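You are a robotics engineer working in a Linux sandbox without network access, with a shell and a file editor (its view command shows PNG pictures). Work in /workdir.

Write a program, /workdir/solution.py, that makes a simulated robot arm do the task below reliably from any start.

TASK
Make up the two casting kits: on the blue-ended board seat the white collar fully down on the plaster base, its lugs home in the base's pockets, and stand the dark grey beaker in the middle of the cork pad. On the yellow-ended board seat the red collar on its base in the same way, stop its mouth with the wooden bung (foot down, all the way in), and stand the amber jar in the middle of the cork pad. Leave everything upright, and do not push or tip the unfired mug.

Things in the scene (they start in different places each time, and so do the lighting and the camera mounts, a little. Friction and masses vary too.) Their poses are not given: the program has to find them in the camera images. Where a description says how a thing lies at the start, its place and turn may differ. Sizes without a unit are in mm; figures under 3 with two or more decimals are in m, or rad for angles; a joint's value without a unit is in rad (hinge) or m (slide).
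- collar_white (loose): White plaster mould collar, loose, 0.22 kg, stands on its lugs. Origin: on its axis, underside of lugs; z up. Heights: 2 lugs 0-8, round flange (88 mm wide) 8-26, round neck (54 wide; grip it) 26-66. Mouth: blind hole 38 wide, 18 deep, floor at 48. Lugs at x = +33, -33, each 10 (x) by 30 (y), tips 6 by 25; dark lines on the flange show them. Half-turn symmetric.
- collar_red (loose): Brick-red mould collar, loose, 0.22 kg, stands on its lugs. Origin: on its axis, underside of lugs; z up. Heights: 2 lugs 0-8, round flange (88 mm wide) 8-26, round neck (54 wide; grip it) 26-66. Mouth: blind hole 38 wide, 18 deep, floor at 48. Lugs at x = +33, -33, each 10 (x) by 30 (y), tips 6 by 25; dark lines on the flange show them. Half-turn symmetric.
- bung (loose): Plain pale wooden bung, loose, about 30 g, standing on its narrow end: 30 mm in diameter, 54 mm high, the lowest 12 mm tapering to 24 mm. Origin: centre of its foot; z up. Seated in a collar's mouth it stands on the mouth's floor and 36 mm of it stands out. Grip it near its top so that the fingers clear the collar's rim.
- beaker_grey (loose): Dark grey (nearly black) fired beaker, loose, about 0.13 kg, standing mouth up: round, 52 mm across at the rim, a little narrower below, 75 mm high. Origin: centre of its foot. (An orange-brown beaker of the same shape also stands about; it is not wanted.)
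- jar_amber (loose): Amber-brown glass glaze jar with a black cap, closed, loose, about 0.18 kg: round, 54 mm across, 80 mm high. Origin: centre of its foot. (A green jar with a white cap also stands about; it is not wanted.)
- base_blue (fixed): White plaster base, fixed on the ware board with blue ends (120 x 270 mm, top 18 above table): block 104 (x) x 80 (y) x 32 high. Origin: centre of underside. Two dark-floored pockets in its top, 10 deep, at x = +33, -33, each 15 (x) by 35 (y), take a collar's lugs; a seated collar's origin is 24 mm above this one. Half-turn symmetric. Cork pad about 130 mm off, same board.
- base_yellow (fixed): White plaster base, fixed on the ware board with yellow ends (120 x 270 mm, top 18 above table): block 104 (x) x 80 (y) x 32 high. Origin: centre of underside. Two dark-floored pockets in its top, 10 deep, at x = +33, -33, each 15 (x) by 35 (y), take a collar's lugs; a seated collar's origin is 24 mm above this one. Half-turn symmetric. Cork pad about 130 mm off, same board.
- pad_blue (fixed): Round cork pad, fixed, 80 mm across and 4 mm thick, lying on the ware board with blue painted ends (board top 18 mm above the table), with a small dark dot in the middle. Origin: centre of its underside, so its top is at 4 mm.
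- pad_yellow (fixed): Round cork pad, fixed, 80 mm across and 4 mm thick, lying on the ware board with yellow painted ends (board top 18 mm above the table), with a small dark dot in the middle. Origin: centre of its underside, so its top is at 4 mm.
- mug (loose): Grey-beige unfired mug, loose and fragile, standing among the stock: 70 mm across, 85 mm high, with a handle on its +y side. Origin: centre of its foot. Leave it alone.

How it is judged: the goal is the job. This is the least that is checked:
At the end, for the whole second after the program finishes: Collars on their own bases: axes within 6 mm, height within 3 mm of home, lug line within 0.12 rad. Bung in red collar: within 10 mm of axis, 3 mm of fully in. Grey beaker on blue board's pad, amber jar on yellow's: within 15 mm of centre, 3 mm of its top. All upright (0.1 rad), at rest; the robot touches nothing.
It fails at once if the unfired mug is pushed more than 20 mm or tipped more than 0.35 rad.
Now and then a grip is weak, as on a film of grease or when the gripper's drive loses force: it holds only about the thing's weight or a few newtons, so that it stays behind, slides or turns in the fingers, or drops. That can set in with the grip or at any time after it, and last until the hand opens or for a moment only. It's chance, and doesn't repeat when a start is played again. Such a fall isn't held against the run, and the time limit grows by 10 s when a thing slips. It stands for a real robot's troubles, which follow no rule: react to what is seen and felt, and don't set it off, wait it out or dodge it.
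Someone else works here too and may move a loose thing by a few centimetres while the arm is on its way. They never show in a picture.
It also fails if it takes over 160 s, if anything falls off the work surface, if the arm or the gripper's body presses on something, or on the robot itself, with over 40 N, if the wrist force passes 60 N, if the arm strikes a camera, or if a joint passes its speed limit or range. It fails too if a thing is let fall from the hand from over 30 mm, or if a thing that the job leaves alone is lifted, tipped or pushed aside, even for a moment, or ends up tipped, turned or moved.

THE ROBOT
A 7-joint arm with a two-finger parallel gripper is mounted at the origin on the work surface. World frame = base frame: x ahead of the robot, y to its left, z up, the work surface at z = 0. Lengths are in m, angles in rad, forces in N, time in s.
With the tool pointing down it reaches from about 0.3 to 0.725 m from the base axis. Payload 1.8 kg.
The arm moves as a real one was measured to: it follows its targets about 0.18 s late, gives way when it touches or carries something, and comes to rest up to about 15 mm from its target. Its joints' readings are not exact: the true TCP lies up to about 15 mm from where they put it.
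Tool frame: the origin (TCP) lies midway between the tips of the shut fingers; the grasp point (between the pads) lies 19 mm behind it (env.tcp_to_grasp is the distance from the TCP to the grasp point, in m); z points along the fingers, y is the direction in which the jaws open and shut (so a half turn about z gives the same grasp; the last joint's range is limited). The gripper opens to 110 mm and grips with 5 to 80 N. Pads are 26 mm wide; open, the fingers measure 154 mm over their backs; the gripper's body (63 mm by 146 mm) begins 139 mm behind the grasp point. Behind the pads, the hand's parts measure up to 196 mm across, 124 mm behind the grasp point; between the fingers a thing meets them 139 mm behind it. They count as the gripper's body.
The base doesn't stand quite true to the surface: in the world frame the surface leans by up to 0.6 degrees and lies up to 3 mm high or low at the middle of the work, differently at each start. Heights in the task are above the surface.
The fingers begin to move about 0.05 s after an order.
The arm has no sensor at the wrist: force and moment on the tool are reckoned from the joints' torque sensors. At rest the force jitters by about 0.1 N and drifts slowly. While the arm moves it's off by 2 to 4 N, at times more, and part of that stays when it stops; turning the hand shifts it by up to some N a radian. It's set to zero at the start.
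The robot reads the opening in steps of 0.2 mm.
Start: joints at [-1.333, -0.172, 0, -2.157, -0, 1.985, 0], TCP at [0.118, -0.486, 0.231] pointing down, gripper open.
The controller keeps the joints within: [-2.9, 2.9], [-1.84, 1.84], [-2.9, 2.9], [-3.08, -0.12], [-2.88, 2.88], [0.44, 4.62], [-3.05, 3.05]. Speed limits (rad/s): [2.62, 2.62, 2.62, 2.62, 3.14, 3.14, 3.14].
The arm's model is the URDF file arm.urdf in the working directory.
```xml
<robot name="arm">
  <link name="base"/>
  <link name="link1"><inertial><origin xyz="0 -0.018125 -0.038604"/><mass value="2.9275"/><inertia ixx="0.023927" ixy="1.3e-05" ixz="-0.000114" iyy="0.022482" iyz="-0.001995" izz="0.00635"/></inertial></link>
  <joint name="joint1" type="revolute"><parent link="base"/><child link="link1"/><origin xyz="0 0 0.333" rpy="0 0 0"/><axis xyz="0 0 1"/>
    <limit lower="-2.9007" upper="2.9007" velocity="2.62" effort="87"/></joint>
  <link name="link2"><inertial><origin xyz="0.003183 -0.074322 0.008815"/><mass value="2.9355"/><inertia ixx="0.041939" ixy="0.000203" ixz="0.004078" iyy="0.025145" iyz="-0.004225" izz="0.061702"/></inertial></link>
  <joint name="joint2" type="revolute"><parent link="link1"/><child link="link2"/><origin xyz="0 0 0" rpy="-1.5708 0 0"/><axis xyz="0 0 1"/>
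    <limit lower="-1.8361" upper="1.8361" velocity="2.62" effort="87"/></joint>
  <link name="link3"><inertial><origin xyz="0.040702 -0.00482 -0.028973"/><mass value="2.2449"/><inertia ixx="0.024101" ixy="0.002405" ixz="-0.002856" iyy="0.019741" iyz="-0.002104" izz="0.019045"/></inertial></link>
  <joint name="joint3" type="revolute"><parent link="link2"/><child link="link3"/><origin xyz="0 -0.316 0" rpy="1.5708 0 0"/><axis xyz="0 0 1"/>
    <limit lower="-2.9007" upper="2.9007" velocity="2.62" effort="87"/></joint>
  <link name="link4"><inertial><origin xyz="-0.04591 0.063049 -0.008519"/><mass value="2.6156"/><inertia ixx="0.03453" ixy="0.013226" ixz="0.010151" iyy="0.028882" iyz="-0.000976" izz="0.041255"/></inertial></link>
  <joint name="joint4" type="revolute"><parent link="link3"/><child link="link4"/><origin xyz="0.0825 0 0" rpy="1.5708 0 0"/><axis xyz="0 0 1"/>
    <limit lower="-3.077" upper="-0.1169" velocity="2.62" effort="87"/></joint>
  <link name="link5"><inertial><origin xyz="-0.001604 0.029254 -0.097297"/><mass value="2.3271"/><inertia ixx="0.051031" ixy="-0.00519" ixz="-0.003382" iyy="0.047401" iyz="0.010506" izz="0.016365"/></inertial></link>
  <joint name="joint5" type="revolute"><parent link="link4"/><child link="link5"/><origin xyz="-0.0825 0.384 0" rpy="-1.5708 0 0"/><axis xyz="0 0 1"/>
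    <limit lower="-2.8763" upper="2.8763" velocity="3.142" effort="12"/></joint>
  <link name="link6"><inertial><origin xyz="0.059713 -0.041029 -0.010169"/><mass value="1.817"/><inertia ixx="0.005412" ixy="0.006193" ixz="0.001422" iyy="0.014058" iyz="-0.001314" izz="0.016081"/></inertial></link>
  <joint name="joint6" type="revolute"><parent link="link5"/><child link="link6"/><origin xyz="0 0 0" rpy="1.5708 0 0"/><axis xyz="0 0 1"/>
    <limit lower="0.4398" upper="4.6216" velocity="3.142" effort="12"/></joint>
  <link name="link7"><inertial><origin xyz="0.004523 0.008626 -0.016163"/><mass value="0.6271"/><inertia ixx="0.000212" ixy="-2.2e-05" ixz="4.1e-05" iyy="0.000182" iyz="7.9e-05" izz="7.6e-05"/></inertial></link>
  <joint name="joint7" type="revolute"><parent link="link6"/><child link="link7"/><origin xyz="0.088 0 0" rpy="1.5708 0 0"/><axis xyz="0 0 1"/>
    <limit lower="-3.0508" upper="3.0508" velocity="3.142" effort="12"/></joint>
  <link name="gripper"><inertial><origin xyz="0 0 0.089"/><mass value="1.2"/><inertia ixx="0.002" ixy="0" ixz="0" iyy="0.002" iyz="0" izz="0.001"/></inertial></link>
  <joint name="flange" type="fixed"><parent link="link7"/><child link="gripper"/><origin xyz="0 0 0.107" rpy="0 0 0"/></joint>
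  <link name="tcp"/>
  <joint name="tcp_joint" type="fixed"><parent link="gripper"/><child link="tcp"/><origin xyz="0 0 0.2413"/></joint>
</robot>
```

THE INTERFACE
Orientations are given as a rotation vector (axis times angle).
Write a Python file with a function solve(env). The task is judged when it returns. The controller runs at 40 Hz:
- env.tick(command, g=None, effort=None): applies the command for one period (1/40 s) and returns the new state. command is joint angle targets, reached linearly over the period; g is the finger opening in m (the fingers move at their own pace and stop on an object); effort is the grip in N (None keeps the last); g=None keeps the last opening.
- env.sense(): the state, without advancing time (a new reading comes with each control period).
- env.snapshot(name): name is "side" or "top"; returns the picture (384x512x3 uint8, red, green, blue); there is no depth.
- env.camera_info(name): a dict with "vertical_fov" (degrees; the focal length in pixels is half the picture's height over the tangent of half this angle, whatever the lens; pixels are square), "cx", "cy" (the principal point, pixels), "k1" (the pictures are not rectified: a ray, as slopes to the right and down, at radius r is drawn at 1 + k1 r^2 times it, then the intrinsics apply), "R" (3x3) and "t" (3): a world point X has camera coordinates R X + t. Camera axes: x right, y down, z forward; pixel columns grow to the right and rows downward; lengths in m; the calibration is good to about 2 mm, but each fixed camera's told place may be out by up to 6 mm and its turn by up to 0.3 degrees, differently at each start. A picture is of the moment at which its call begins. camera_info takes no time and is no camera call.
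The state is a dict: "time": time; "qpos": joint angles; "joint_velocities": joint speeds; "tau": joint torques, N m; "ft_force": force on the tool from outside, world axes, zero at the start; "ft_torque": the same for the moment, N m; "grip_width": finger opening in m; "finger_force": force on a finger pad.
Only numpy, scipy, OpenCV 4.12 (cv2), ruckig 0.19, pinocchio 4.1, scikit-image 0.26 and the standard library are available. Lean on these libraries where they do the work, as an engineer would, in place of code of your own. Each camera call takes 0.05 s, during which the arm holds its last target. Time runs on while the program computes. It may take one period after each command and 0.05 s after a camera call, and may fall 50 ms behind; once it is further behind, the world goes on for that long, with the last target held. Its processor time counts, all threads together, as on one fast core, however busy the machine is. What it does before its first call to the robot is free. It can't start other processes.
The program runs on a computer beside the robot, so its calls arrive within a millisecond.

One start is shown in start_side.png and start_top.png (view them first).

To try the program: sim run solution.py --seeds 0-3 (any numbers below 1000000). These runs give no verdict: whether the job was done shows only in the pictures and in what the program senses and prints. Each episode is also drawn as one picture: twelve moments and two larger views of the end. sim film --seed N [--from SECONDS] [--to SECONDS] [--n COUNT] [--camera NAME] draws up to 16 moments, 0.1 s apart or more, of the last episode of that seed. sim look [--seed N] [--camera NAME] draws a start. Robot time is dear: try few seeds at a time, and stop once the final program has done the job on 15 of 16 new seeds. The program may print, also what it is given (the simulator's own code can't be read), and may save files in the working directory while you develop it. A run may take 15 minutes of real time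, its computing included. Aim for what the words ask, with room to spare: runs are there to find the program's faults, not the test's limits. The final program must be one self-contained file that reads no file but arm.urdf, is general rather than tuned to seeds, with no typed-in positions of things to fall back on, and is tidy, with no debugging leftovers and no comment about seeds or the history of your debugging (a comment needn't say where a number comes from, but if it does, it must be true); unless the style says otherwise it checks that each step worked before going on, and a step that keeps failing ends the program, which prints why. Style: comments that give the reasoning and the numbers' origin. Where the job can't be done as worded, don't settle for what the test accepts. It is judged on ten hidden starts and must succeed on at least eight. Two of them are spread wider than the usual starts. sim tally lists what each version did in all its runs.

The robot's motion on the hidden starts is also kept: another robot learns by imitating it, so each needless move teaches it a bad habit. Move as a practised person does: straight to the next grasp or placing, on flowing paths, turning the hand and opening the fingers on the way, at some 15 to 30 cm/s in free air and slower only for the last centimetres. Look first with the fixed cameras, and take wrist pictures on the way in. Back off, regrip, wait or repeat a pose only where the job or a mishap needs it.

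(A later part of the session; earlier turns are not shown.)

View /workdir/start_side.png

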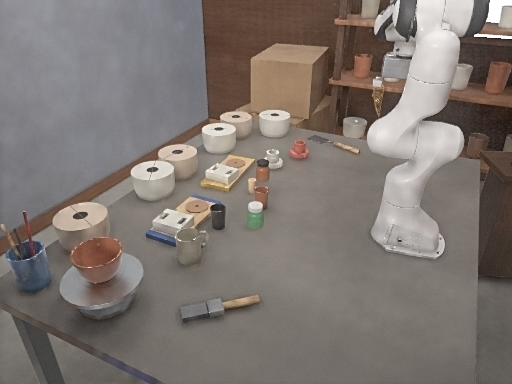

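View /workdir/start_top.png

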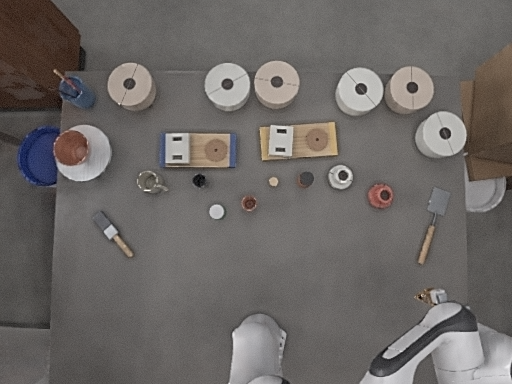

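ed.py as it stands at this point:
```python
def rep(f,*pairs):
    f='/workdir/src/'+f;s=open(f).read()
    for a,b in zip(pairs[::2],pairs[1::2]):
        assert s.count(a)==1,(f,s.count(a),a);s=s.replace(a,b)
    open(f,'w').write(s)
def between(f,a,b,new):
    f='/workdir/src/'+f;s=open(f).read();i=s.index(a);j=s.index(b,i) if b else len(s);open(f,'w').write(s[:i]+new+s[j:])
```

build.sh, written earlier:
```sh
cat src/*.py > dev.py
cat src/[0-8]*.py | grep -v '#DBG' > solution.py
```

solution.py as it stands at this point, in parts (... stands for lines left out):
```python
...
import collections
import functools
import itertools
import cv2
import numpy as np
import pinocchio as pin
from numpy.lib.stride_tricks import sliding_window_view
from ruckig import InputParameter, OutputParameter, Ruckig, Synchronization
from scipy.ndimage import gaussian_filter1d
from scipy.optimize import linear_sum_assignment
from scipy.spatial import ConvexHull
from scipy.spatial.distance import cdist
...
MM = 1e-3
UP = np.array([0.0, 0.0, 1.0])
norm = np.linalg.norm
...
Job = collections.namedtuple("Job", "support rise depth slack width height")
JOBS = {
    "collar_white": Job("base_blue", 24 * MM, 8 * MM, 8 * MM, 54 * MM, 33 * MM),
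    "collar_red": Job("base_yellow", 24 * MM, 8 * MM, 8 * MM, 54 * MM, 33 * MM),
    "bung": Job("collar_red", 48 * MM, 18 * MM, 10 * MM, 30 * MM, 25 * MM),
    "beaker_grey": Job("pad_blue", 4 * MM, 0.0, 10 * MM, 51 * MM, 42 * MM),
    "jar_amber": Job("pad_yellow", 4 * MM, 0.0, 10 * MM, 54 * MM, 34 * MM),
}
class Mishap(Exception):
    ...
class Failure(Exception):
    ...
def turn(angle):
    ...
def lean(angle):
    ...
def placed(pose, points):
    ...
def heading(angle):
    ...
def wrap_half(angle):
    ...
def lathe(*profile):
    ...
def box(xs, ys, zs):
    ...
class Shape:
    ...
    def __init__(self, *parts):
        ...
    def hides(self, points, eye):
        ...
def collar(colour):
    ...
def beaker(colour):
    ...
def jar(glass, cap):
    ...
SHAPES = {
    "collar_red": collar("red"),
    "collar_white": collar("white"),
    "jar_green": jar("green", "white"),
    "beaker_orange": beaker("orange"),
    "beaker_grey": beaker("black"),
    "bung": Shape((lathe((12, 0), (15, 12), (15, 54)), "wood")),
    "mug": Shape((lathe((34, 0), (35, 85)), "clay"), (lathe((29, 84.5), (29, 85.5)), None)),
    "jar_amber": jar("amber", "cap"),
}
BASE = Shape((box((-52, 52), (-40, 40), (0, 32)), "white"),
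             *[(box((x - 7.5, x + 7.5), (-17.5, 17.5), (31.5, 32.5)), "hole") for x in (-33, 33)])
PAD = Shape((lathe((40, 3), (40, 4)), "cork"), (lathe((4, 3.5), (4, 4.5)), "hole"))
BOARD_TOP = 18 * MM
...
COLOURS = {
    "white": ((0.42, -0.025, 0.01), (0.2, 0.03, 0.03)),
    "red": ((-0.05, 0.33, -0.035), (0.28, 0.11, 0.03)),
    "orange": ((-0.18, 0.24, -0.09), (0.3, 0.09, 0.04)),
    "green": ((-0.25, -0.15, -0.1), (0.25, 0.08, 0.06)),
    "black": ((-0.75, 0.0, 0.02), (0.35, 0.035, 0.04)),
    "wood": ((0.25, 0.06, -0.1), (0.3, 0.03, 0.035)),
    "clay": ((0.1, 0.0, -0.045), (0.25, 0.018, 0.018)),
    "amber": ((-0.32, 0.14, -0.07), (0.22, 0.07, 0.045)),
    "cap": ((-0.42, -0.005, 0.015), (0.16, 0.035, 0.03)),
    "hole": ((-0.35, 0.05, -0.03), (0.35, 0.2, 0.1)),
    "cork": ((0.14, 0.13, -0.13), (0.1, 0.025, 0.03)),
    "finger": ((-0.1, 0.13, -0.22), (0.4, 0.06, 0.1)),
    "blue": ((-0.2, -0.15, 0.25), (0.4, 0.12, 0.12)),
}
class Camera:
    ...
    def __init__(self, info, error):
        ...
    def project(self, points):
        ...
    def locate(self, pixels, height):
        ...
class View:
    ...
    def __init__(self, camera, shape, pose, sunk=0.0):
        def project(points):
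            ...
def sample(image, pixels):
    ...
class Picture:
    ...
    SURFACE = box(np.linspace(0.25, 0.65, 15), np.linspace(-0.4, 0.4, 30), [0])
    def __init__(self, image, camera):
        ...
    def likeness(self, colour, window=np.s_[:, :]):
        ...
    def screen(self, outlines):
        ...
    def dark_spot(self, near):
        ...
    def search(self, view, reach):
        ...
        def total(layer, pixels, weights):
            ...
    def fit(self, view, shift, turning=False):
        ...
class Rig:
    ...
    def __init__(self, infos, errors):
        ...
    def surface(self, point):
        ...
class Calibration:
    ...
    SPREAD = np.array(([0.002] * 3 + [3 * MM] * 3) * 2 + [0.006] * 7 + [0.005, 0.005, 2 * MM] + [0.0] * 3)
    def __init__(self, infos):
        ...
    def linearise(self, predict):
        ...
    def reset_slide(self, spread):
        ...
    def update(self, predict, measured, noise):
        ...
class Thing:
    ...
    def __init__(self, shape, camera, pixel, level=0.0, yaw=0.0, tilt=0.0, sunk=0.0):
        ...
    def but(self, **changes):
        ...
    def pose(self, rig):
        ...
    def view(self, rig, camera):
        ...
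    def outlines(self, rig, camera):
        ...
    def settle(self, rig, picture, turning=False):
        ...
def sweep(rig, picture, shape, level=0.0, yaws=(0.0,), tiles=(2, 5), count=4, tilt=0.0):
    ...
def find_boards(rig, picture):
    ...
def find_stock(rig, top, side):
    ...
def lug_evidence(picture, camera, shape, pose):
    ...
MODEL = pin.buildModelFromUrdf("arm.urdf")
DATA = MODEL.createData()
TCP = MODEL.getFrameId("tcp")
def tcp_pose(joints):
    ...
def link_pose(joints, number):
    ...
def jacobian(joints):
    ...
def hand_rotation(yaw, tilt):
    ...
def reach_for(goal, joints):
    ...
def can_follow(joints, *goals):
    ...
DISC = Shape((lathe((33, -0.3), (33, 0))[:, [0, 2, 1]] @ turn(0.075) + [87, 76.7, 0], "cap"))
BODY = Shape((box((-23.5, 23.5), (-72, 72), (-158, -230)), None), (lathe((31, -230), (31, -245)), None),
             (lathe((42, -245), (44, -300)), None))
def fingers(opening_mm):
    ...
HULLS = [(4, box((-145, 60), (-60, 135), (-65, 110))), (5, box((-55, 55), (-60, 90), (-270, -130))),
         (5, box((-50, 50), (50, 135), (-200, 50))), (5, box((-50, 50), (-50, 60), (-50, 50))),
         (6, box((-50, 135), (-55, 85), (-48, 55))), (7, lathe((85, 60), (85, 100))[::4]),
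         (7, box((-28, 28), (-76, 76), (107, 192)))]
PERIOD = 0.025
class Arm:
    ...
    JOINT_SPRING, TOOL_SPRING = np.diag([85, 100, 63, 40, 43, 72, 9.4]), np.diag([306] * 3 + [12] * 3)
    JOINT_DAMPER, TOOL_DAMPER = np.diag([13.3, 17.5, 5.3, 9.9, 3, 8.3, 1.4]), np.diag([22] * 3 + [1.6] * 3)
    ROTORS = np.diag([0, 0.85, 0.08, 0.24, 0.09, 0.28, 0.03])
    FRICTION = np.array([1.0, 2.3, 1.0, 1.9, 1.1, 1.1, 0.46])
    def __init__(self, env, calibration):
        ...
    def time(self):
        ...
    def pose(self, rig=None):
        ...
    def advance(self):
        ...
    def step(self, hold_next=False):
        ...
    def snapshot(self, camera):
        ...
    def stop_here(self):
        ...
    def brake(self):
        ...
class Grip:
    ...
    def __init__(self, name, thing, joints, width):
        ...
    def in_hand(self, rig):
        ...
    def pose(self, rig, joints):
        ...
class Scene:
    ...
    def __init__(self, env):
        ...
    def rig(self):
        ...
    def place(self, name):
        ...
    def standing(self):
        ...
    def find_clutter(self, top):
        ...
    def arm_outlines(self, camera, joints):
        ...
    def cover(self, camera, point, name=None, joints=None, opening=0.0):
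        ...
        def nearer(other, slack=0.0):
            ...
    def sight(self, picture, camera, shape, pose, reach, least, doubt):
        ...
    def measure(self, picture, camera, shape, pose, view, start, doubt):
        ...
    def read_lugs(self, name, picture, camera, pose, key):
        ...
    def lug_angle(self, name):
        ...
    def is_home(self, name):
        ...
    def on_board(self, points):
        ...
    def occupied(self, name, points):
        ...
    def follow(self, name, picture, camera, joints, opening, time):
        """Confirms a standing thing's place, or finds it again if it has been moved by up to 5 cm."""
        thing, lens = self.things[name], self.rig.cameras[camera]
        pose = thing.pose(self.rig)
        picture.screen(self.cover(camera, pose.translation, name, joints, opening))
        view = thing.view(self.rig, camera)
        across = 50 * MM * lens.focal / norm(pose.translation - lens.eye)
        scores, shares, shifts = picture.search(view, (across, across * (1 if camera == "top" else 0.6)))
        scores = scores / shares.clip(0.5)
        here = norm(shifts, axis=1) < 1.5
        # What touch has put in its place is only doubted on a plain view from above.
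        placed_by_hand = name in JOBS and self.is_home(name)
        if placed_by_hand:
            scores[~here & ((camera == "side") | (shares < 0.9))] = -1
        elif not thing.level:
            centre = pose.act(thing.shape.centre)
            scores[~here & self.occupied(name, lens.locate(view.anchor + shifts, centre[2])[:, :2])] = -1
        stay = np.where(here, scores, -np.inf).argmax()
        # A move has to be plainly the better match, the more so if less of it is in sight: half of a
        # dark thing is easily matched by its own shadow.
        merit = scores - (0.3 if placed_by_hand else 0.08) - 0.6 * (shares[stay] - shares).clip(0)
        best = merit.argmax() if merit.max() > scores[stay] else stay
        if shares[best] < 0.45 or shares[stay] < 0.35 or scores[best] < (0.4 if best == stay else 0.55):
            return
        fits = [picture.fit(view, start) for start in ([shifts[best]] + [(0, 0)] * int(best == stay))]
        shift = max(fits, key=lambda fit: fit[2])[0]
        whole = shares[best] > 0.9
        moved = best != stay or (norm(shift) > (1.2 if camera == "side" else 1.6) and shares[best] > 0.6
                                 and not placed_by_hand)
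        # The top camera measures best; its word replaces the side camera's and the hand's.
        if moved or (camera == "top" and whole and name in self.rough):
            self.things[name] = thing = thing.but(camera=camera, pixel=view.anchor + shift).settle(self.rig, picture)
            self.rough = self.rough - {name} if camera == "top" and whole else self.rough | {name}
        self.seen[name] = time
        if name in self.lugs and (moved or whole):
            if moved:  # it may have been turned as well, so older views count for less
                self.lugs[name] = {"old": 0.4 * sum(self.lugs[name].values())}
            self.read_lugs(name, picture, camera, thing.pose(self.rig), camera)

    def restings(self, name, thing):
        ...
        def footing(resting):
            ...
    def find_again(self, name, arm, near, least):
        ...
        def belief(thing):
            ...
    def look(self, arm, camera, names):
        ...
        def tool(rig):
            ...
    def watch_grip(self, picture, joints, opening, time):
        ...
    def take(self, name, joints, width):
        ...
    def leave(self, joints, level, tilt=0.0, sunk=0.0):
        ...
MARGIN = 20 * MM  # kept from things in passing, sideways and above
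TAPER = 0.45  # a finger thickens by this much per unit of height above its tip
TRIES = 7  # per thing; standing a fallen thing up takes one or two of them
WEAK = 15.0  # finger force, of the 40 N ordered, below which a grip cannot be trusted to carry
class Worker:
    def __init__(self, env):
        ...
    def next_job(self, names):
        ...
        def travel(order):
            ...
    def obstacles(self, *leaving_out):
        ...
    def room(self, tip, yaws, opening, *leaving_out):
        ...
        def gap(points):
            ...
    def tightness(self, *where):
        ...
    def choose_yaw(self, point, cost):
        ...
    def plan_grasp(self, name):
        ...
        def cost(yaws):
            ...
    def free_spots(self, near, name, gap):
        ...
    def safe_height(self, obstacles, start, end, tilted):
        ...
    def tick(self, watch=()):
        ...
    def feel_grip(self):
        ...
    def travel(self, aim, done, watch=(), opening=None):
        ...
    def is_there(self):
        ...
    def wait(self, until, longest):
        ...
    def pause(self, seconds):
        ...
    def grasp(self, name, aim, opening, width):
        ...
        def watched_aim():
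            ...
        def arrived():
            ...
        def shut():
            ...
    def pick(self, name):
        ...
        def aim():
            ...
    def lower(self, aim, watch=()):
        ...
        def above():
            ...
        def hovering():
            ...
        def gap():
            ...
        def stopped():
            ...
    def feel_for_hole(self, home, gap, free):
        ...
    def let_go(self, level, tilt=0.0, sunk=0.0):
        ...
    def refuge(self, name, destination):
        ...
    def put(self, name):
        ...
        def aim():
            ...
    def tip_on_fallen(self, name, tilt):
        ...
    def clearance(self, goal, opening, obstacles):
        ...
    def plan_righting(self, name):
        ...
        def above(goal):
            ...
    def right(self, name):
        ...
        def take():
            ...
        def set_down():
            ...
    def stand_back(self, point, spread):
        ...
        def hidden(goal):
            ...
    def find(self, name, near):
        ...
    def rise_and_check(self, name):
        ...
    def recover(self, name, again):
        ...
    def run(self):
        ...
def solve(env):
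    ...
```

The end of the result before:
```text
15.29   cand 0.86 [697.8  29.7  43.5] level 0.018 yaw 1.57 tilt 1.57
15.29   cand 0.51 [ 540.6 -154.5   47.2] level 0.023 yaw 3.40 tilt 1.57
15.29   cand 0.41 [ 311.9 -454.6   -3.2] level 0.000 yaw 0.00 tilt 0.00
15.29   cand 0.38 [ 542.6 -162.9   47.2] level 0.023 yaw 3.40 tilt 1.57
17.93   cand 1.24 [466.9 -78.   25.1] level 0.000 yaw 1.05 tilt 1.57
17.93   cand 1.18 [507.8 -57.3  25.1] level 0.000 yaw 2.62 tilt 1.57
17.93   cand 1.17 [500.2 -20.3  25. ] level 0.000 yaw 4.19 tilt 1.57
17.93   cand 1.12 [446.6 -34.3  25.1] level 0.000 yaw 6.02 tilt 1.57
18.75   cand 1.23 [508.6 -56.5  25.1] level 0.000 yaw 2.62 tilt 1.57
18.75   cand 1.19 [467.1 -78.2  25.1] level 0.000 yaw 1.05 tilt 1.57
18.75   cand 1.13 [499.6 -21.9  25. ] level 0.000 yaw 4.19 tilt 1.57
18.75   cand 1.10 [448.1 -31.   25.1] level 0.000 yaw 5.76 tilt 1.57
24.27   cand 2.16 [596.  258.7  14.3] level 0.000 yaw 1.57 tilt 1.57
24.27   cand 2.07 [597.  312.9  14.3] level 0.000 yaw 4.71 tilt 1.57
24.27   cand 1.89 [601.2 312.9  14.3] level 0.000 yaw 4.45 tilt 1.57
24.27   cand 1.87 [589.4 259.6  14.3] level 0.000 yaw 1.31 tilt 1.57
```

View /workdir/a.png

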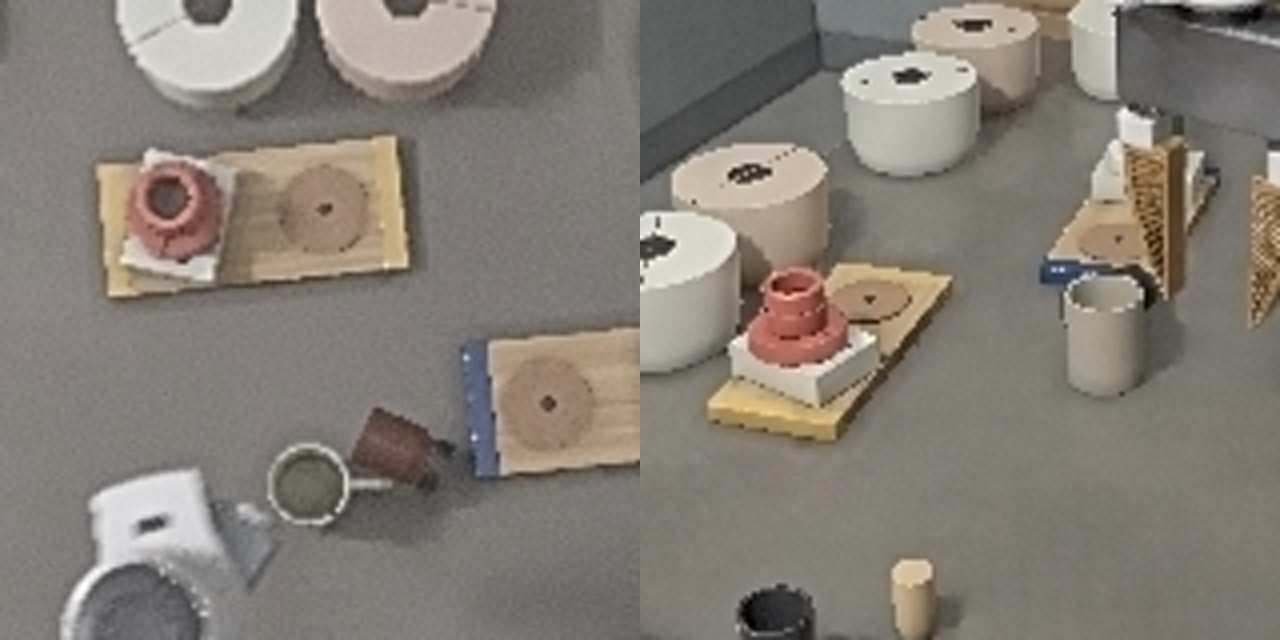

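```bash
cd /workdir && echo "{'collar_white':(.1,.33),'collar_red':(.15,.33),'jar_amber':(.1,.36),'bung':(.1,.33),'beaker_grey':(.15,.36)}" > fault; sim run dev.py --seeds 64,82,83 | cut -c1-220 | grep -v -e drawn -e file -e printed -e cand; echo '{}' > fault
```

```text
seed 64: ran (45.17 s, 1.17 s of it while the program computed)
  peaks (forces smoothed over 0.04 s; joint_speed as a share of its limit): {'wrist_N': 11.19, 'joint_speed': 0.44}; upsets: ['collar_white was moved 25 mm at 8.4 s']
    3.79 weak 2.5 refuge [ 448.7 -258.9   -1.7] 0.0 from [ 449.6 -257.7   49.6]
    4.09 FAULT collar_red at [ 448.9 -259.1  101.5] v [-1.  -1.9 69.7]
    4.2 s: the collar_red slipped out of the fingers; looking again
    4.49 collar_red moved by [ 5.8  1.  -0. ] side sc 0.65 here 0.65 share 0.97
    9.72 collar_white moved by [24.1 -5.  -0.2] side sc 0.72 here 0.16 share 1.00
    12.17 weak 2.9 refuge [550.4 420.1  -1.8] 0.0 from [550.4 420.1  41.8]
    12.47 FAULT collar_white at [552.2 421.   91.1] v [ 0.  0. 80.]
    12.6 s: the collar_white slipped out of the fingers; looking again
    20.79 weak 2.9 refuge [ 488.4 -154.8   -2.9] 0.0 from [ 488.5 -154.5   32.8]
    21.09 FAULT bung at [ 489.1 -154.4   82.1] v [-1.1 -2.5 80. ]
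    21.3 s: the bung slipped out of the fingers; looking again
    28.42 weak 3.0 refuge [461.5 261.7  -2.7] 0.0 from [461.5 261.8  41.8]
    28.74 FAULT jar_amber at [461.4 262.9  92.8] v [-0.  0. 60.]
    28.9 s: the jar_amber slipped out of the fingers; looking again
    35.47 weak 4.0 refuge [493.  336.3  -2.8] 0.0 from [493.6 335.2  57.1]
    35.79 FAULT beaker_grey at [497.9 323.2 113. ] v [-9.9 29.8 60. ]
    36.0 s: the beaker_grey slipped out of the fingers; looking again
    36.24 beaker_grey moved by [-10.8 -19.2   0.1] top sc 0.66 here 0.57 share 0.62
    36.54 beaker_grey moved by [11.8 13.9 -0.1] side sc 0.99 here 0.42 share 0.73
    41.47 DONE
    43.59 END hite [0.1 3.8](0.9) _red [-2.1  0.8](0.5) bung [-0.1  2.6](0.6) grey [0.9 2.6](0.5) mber [-2.1  1. ](0.7)
seed 82: ran (47.12 s, 1.97 s of it while the program computed)
  peaks (forces smoothed over 0.04 s; joint_speed as a share of its limit): {'wrist_N': 12.36, 'joint_speed': 0.58}; upsets: ['collar_white was moved 34 mm at 2.4 s']
    3.71 weak 2.2 refuge [ 461.4 -397.4   -2.5] 0.0 from [ 461.3 -394.9   49.4]
    4.01 FAULT collar_red at [ 466.8 -372.7  103.5] v [ 6.6 24.1 80. ]
    4.2 s: the collar_red slipped out of the fingers; looking again
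    4.41 collar_red moved by [4.6 4.6 0.1] side sc 0.65 here 0.65 share 0.88
    7.73 collar_white moved by [-16.6 -30.   -0.1] top sc 0.82 here 0.08 share 1.00
    7.93 jar_amber moved by [-47.3 -14.1  -0. ] top sc 0.61 here 0.40 share 0.53
    8.86 jar_amber moved by [47.4 14.   0. ] top sc 0.72 here 0.25 share 1.00
    12.71 weak 4.5 refuge [533.4  48.6  -0.1] 0.0 from [533.3  48.9  60. ]
    13.03 FAULT beaker_grey at [534.8  52.3 109.9] v [-0. -0. 36.]
    13.2 s: the beaker_grey slipped out of the fingers; looking again
    19.56 weak 2.6 refuge [ 420.2 -257.5   -1.4] 0.0 from [ 420.7 -257.1   42.2]
    19.86 FAULT collar_white at [ 424.6 -254.8   91.5] v [-26.6 -20.7  80. ]
    20.0 s: the collar_white slipped out of the fingers; looking again
    26.26 weak 3.0 refuge [ 478.  -134.8   -1.1] 0.0 from [ 477.9 -134.7   43.6]
    26.58 FAULT jar_amber at [ 479.4 -135.1   94.6] v [ 0.  0. 60.]
    26.7 s: the jar_amber slipped out of the fingers; looking again
    33.71 weak 2.8 refuge [459.2 221.1   0.6] 0.0 from [459.2 221.1  36.3]
    34.01 FAULT bung at [459.1 220.9  85.5] v [ 0.  0. 80.]
    34.2 s: the bung slipped out of the fingers; looking again
    42.32 DONE
    45.49 END hite [-0.6  0.1](0.8) _red [-0.3 -3.7](0.5) bung [-1.2  1.5](0.7) grey [0.8 3.3](0.4) mber [-0.9 -1.4](0.7)
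seed 83: ran (43.02 s, 1.24 s of it while the program computed)
  peaks (forces smoothed over 0.04 s; joint_speed as a share of its limit): {'wrist_N': 11.19, 'joint_speed': 0.49}; upsets: ['collar_white was moved 24 mm at 25.2 s']
    4.03 weak 3.0 refuge [ 415.4 -151.9   -0.6] 0.0 from [ 415.7 -152.1   44. ]
    4.36 FAULT jar_amber at [ 416.  -154.    88.6] v [ 0.   0.  31.5]
    4.5 s: the jar_amber slipped out of the fingers; looking again
    10.81 weak 2.9 refuge [514.6 -27.1   0.6] 0.0 from [515.1 -29.   51.8]
    11.11 FAULT collar_red at [522.1 -51.4 105.9] v [  8.6 -27.3  80. ]
    11.3 s: the collar_red slipped out of the fingers; looking again
    18.08 weak 4.4 refuge [ 465.3 -366.2   -1.8] 0.0 from [ 465.3 -366.2   58.2]
    18.41 FAULT beaker_grey at [ 465.2 -366.   114.1] v [ 0.  0. 60.]
    18.6 s: the beaker_grey slipped out of the fingers; looking again
    25.43 collar_white moved by [-18.8  14.8  -0.1] side sc 0.82 here 0.36 share 1.00
    26.93 weak 2.9 refuge [376.  203.2  -0.3] 0.0 from [376.1 203.1  43.2]
    27.23 FAULT collar_white at [377.1 204.5  92.5] v [ 0.  0. 80.]
    27.4 s: the collar_white slipped out of the fingers; looking again
    34.11 weak 2.9 refuge [424.6   1.6  -0.9] 0.0 from [424.8   1.   34.7]
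    34.41 FAULT bung at [427.3  -2.6  84. ] v [-23.4  27.2  80. ]
    34.6 s: the bung slipped out of the fingers; looking again
    39.78 DONE
    41.33 END hite [-0.7  1.1](0.8) _red [-2.6  4.8](0.6) bung [-1.3  1. ](0.8) grey [-0.1  2.6](0.5) mber [0.4 1.1](0.5)
3 run
```

```bash
cd /workdir && cat > e.py <<'E'
from ed import *
rep('40_watch.py','''        # A move has to be plainly the better match, the more so if less of it is in sight: half of a
        # dark thing is easily matched by its own shadow.
        merit = scores - (0.3 if placed_by_hand else 0.08) - 0.6 * (shares[stay] - shares).clip(0)
        best = merit.argmax() if merit.max() > scores[stay] else stay
''','''        # A move has to be plainly the better match, the more so if less of it is in sight: from above,
        # half of a dark thing is easily matched by its own shadow.
        unseen = (1 if camera == "top" else shares[stay]) - shares
        merit = scores - (0.3 if placed_by_hand else 0.08) - 0.6 * unseen.clip(0)
        best = merit.argmax() if merit.max() > scores[stay] else stay
        if best == stay and not placed_by_hand and scores.max() > scores[stay] + 0.15:
            return  # undecided, which is no confirmation
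''')
E
python3 e.py; sh build.sh; awk 'length>120{print FILENAME": "FNR": "length}' solution.py; sim run solution.py --seeds 100-103 | cut -c1-250
```

```text
seed 100: ran (27.87 s, 0.55 s of it while the program computed)
  peaks (forces smoothed over 0.04 s; joint_speed as a share of its limit): {'wrist_N': 12.39, 'joint_speed': 0.58}
  printed:
    Both kits are made up.
seed 101: ran (30.57 s, 0.59 s of it while the program computed)
  peaks (forces smoothed over 0.04 s; joint_speed as a share of its limit): {'wrist_N': 12.25, 'joint_speed': 0.56}
  printed:
    8.8 s: the collar_white slipped out of the fingers; looking again
    Both kits are made up.
seed 102: ran (26.47 s, 1.34 s of it while the program computed)
  peaks (forces smoothed over 0.04 s; joint_speed as a share of its limit): {'wrist_N': 10.84, 'joint_speed': 0.54}; upsets: ['collar_white was moved 26 mm at 8.0 s']
  printed:
    Both kits are made up.
seed 103: ran (27.32 s, 0.89 s of it while the program computed)
  peaks (forces smoothed over 0.04 s; joint_speed as a share of its limit): {'wrist_N': 10.61, 'joint_speed': 0.58}; upsets: ['collar_white was moved 18 mm at 1.9 s']
  printed:
    Both kits are made up.
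seed 100 drawn, picture: /workdir/pics/film_89_100.png
seed 101 drawn, picture: /workdir/pics/film_89_101.png
seed 102 drawn, picture: /workdir/pics/film_89_102.png
seed 103 drawn, picture: /workdir/pics/film_89_103.png
4 run
```

View /workdir/pics/film_89_101.png

```bash
cd /workdir && python3 -c "
import cv2;print(cv2.imread('pics/film_89_101.png').shape)"; sim film --seed 101 --from 7.8 --to 12.3 --n 16 --camera side
```

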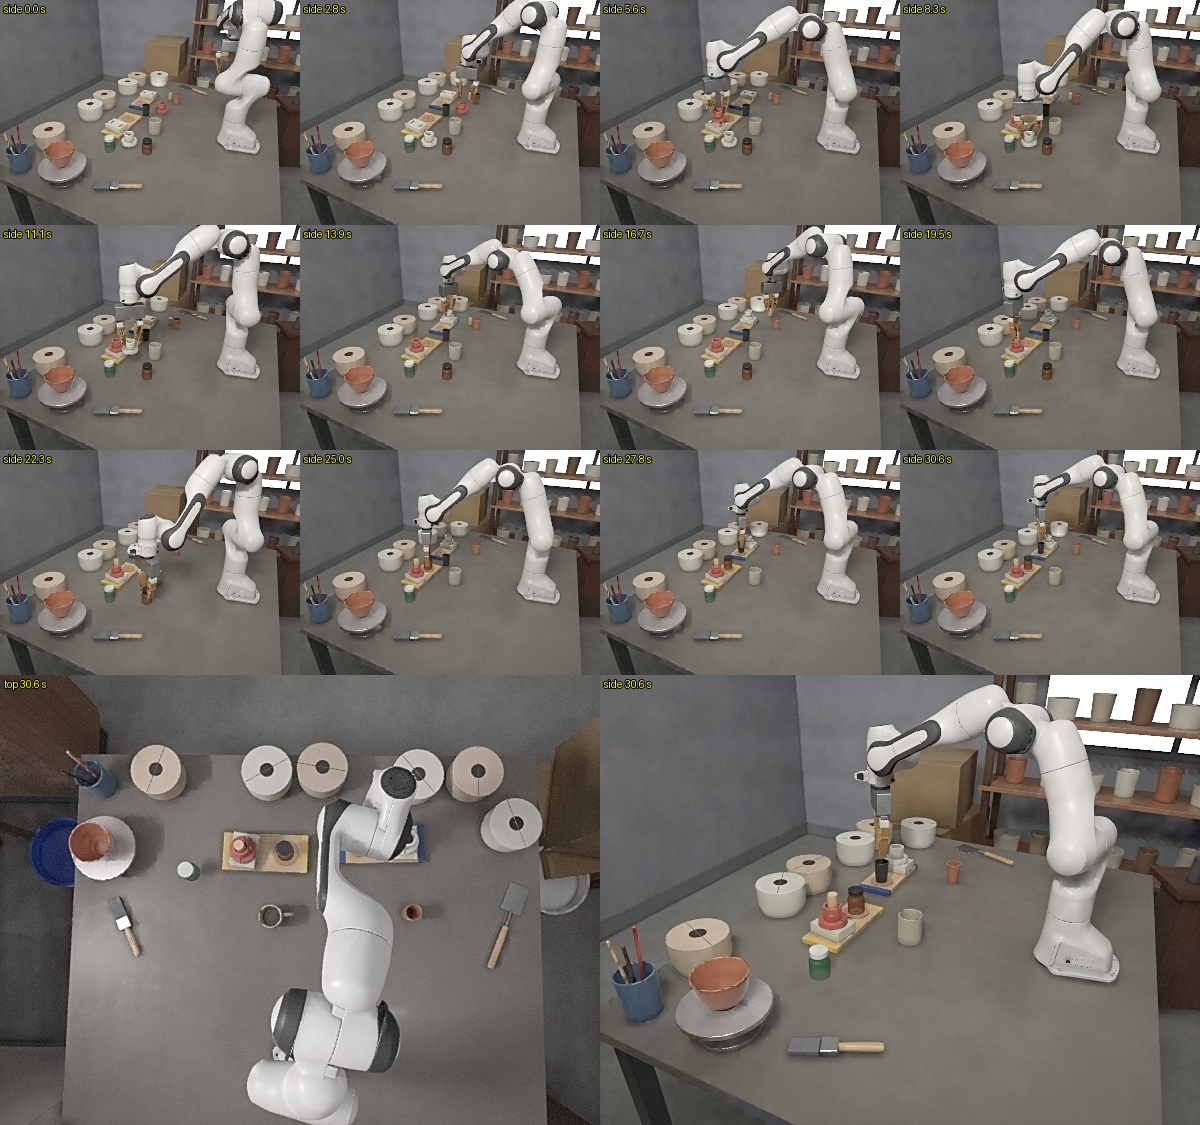

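```text
(1125, 1200, 3)
picture: /workdir/pics/part_3_101.png
```

```bash
cd /workdir && sim run solution.py --seeds 104-109 | cut -c1-250 | grep -v -e drawn -e printed; cat > en.py <<'E'
import cv2,glob,sys,numpy as np,os
L=[]
for s in range(int(sys.argv[1]),int(sys.argv[2])+1):
    im=cv2.imread(max(glob.glob('pics/film_*_%d.png'%s),key=os.path.getmtime))
    a=cv2.resize(im[815:985,760:960],None,fx=2.5,fy=2.5,interpolation=cv2.INTER_CUBIC)
    b=cv2.resize(im[800:925,170:470],(500,208),interpolation=cv2.INTER_CUBIC)
    c=np.vstack([a,b]);cv2.putText(c,str(s),(5,20),0,.7,(0,255,255),2);L.append(c)
L+=[L[0]*0]*(-len(L)%3);cv2.imwrite('a.png',np.vstack([np.hstack(L[i:i+3]) for i in range(0,len(L),3)]))
E
python3 en.py 100 105; cp a.png b.png; python3 en.py 106 109
```

View /workdir/b.png

View /workdir/a.png

```text
seed 104: ran (32.42 s, 1.3 s of it while the program computed)
  peaks (forces smoothed over 0.04 s; joint_speed as a share of its limit): {'wrist_N': 10.26, 'joint_speed': 0.58}
    Both kits are made up.
seed 105: ran (36.14 s, 1.77 s of it while the program computed)
  peaks (forces smoothed over 0.04 s; joint_speed as a share of its limit): {'wrist_N': 11.02, 'joint_speed': 0.43}; upsets: ['collar_white was moved 29 mm at 4.3 s']
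    18.0 s: the fingers shut to 0 mm at the jar_amber; looking again
    Both kits are made up.
seed 106: ran (26.84 s, 1.09 s of it while the program computed)
  peaks (forces smoothed over 0.04 s; joint_speed as a share of its limit): {'wrist_N': 12.98, 'joint_speed': 0.59}
    Both kits are made up.
seed 107: ran (29.05 s, 1.12 s of it while the program computed)
  peaks (forces smoothed over 0.04 s; joint_speed as a share of its limit): {'wrist_N': 11.01, 'joint_speed': 0.58}
    Both kits are made up.
seed 108: ran (27.91 s, 0.98 s of it while the program computed)
  peaks (forces smoothed over 0.04 s; joint_speed as a share of its limit): {'wrist_N': 9.51, 'joint_speed': 0.56}; upsets: ['collar_white was moved 27 mm at 3.3 s']
    Both kits are made up.
seed 109: ran (27.36 s, 0.63 s of it while the program computed)
  peaks (forces smoothed over 0.04 s; joint_speed as a share of its limit): {'wrist_N': 9.24, 'joint_speed': 0.6}
    Both kits are made up.
6 run
```

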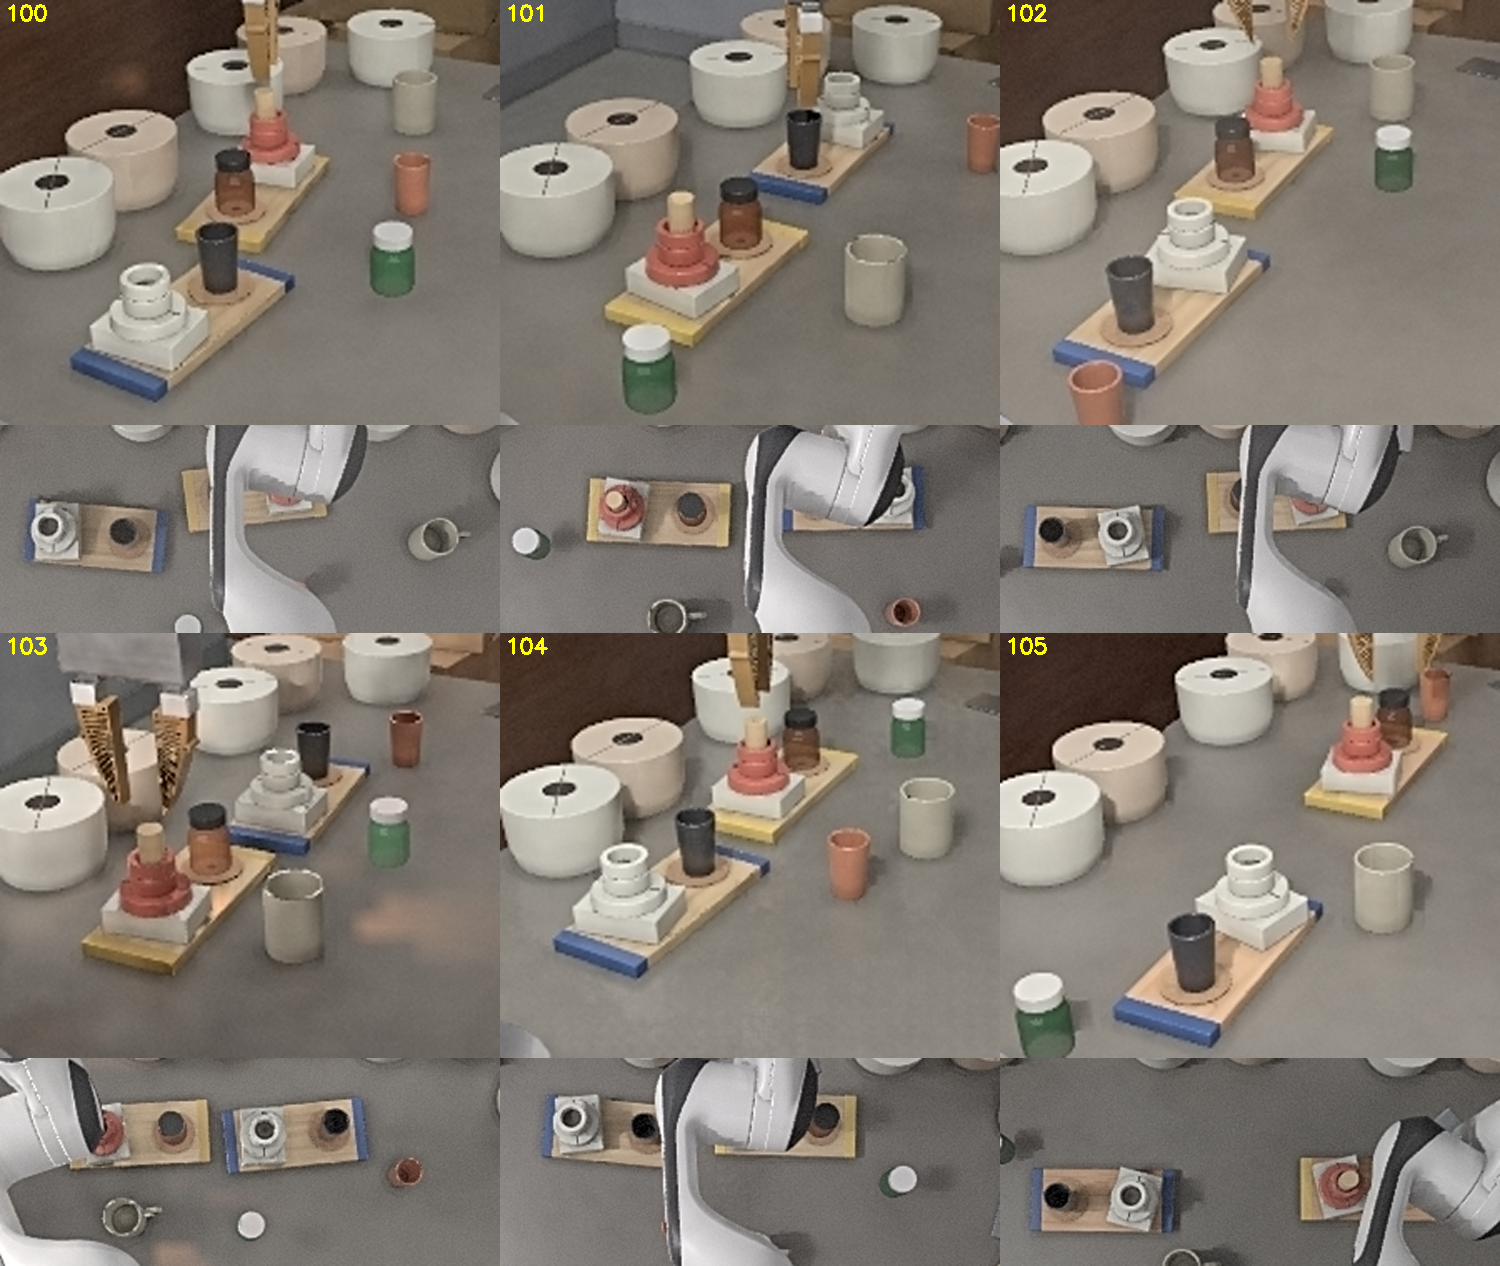

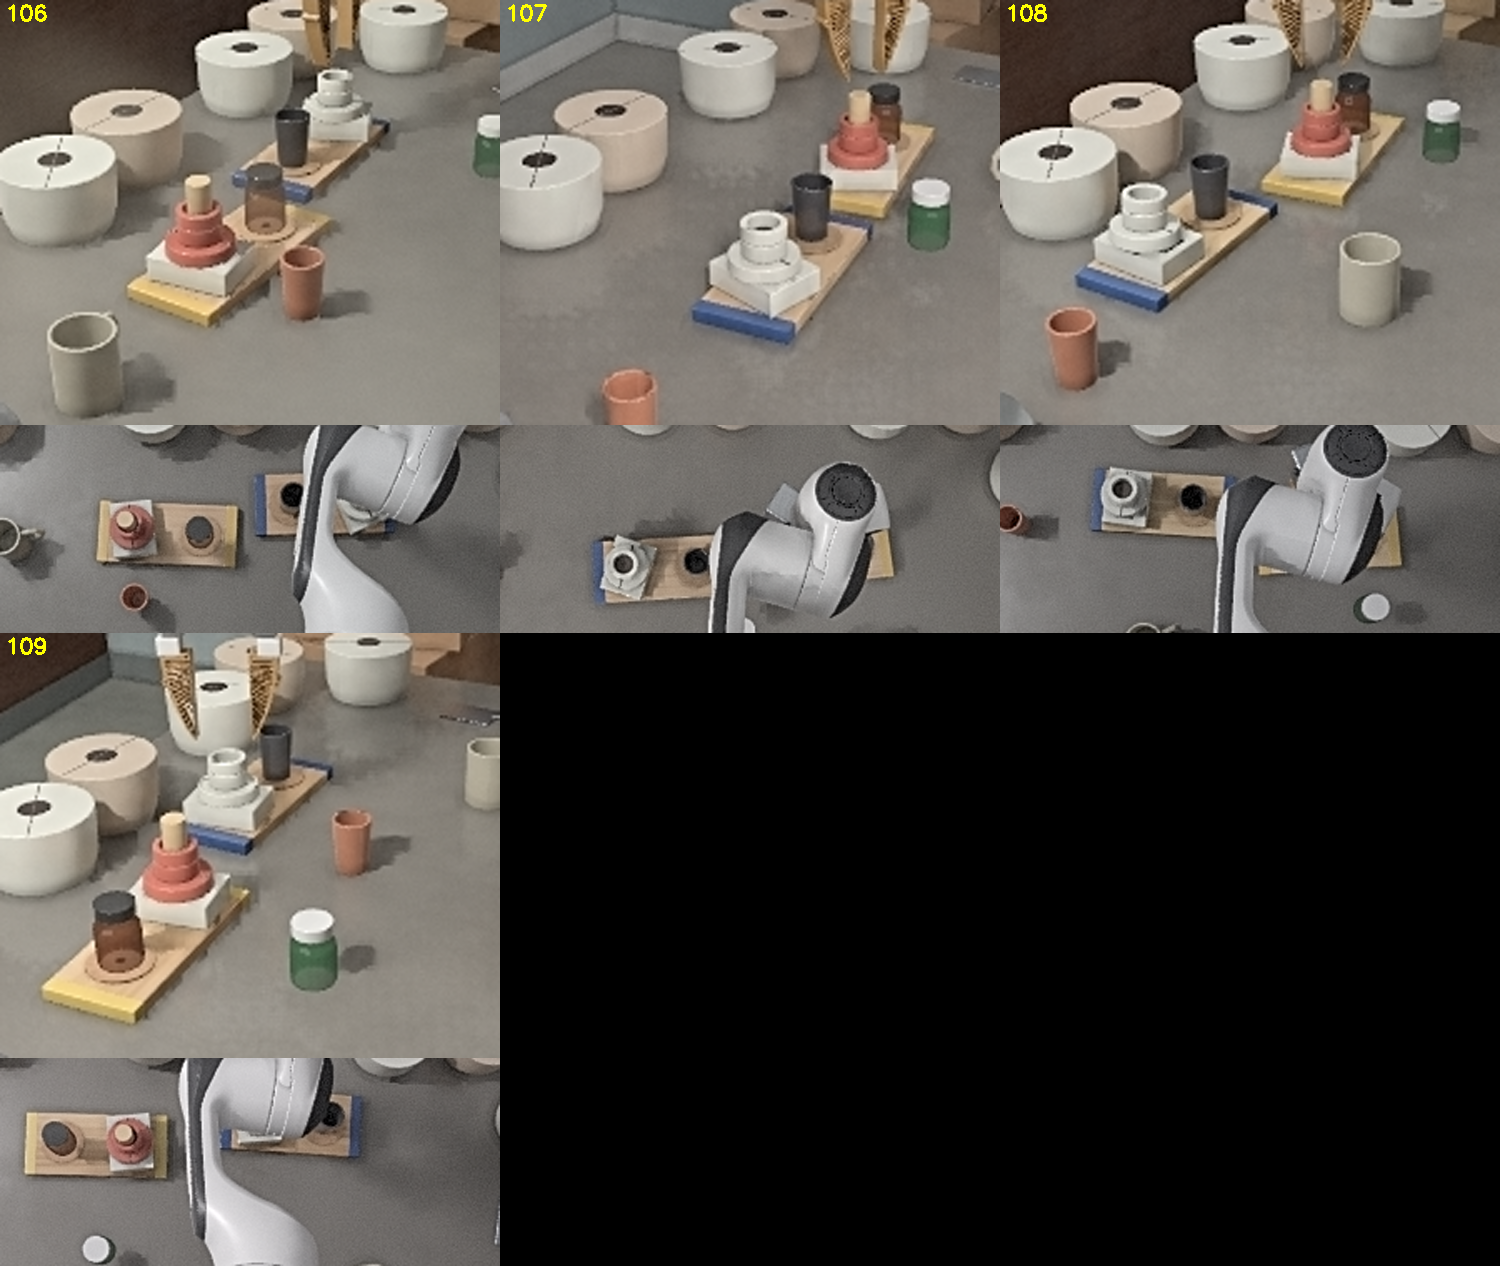

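```bash
cd /workdir && echo 1 > level; sim run dev.py --seeds 104,105 | cut -c1-150 | grep -v -e drawn -e printed -e shut.w -e hover; echo 0 > level
```

```text
seed 104: ran (34.53 s, 0.65 s of it while the program computed)
  peaks (forces smoothed over 0.04 s; joint_speed as a share of its limit): {'wrist_N': 11.85, 'joint_speed': 0.58}
    0.00 plan collar_red [406.3 137.7   0.6] yaw -1.42 open 0.088
    3.98 close collar_red err [-1.6 -0.2  1.4] seen 3.78 climb 0.2 f 0.6
    7.28 touch gap 1.2 err [ 1.3 -0.   1.2] f [-2.2 -0.9  8.7] free -2.3 slide [ 0.7  0.2 -0.5] off [ 1.3  3.3  7.7 -9.1  1.6 -4.   0. ]
    7.43 plan beaker_grey [ 504.  -109.1   -3.2] yaw -0.06 open 0.067
    9.13 close beaker_grey err [ 0.1 -0.1  2.6] seen 8.73 climb 0.2 f 1.4
    11.73 touch gap -1.0 err [-1.1  0.8 -1. ] f [-3.6  1.9  7.9] free -1.9 slide [ 1.7 -0.  -0.2] off [ 1.9  4.7  6.6 -9.   2.3 -2.8 -0. ]
    11.88 plan jar_amber [503.2 414.6  -1.5] yaw 1.39 open 0.094
    14.18 close jar_amber err [-0.4  0.3  0.1] seen 13.83 climb 0.2 f 1.8
    18.56 touch gap 0.1 err [-0.5  0.8  0.1] f [-3.5  1.9  6.8] free -3.8 slide [-1.1 -0.1 -0.4] off [ 1.5  4.3  6.9 -6.7  4.6 -6.5  0. ]
    18.71 plan collar_white [ 509.1 -253.2   -4.5] yaw 1.39 open 0.084
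    20.38 close collar_white err [-0.  -0.2  3.4] seen 20.03 climb 0.2 f 2.1
    24.21 touch gap -1.1 err [-0.4  0.3 -1.1] f [-3.3 -0.9  0.9] free -5.0 slide [-0.2 -0.1 -0.4] off [ 2.4  5.9  7.3 -7.   5.  -5.1 -0. ]
    24.36 plan bung [537.7 348.9  -1.4] yaw 0.93 open 0.046
    26.06 close bung err [0.2 0.  3.2] seen 25.98 climb 0.2 f 2.1
    29.56 touch gap 1.6 err [0.5 0.8 1.6] f [-1.8  3.2 10.4] free -0.2 slide [ 0.1  0.  -0. ] off [ 1.6  5.4  6.7 -6.7  5.9 -6.3 -0. ]
    30.93 DONE
    33.06 END hite [-0.5 -0.2](0.7) _red [-2.1  3.6](0.6) bung [5.8 0.1](0.8) grey [-1.6  1.9](0.5) mber [0.1 1.4](0.5)
    file run_1799224777694339631.pkl
seed 105: ran (37.75 s, 1.57 s of it while the program computed)
  peaks (forces smoothed over 0.04 s; joint_speed as a share of its limit): {'wrist_N': 10.67, 'joint_speed': 0.43}; upsets: ['collar_white was moved 
    0.00 plan collar_red [ 377.7 -350.6    2.5] yaw -1.65 open 0.070
    2.62 close collar_red err [ 0.5 -0.5  0.4] seen 2.30 climb 0.2 f 1.9
    4.78 touch gap 0.8 err [-0.8  0.1  0.8] f [-1.7 -0.2  1.2] free -4.6 slide [ 0.9  0.1 -0.4] off [ 2.4  4.   2.1 -9.8  2.4 -3.3  0. ]
    4.92 plan collar_white [542.9 -54.4  -0.6] yaw -1.40 open 0.070
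    4.95 collar_white moved by [21.7 18.6 -0.2] top sc 0.87 here 0.27 share 0.94
    4.95 plan collar_white [564.4 -35.5  -0.8] yaw -1.16 open 0.089
    6.75 close collar_white err [ 1.  -0.9 -0. ] seen 6.50 climb 0.2 f 1.4
    8.97 touch gap 1.0 err [-1.1 -0.3  1. ] f [1.1 1.9 1.2] free -4.5 slide [ 0.1  0.  -0.1] off [  1.7   2.9   3.1 -11.6   3.4  -0.7   0. ]
    9.12 plan bung [414.9 210.1   0.6] yaw -1.48 open 0.046
    10.78 close bung err [ 0.2 -0.8  1.4] seen 10.75 climb 0.2 f 3.0
    14.32 touch gap -0.0 err [-0.7  1.5 -0. ] f [-1.7  1.3  9.9] free -0.3 slide [0. 0. 0.] off [  2.6   3.    1.5 -11.2   4.8  -1.2   0. ]
    14.47 plan jar_amber [ 431.6 -146.7    0.6] yaw -1.43 open 0.070
    17.25 close jar_amber err [-0.5 -0.4  1.9] seen 7.75 climb 0.07 f 0.9
    17.8 s: the fingers shut to 0 mm at the jar_amber; looking again
    20.80   cand 1.52 [446.9 423.9   0.5] level 0.000 yaw 0.00 tilt 0.00
    20.80   cand 0.94 [ 541.1 -278.2   44.8] level 0.018 yaw 0.00 tilt 1.57
    20.80   cand 0.92 [ 541.3 -278.8   44.8] level 0.018 yaw 6.02 tilt 1.57
    20.80   cand 0.91 [ 433.5 -177.2    0.7] level 0.000 yaw 0.00 tilt 0.00
    20.80 plan beaker_grey [ 433.1 -111.7    0.7] yaw -1.30 open 0.091
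    23.09 close beaker_grey err [-2.1  0.5  1.2] seen 22.64 climb 0.2 f 2.4
    26.42 touch gap -1.6 err [-0.9 -0.5 -1.6] f [-4.4 -3.1  7.9] free -2.6 slide [-2.1  0.2  0.6] off [ -1.1   3.9   6.4 -11.1   1.4  -0.6  -0.2]
    26.57 plan jar_amber [446.6 424.6   0.9] yaw -0.44 open 0.070
    28.22 close jar_amber err [0.6 0.3 0.7] seen 27.89 climb 0.2 f 2.4
    33.04 touch gap -1.2 err [ 0.5  2.1 -1.2] f [-1.8  1.1  1. ] free -3.3 slide [ 0.7 -0.   0.2] off [ -1.5   3.8   6.7 -10.5   2.4  -2.3  -0.2]
    34.69 DONE
    36.09 END hite [-1.8 -1. ](0.8) _red [-1.8  1.9](0.6) bung [0.1 0.6](0.9) grey [-2.7  1.4](0.4) mber [1.8 1.9](0.6)
    file run_1799224798178774381.pkl
2 run
```

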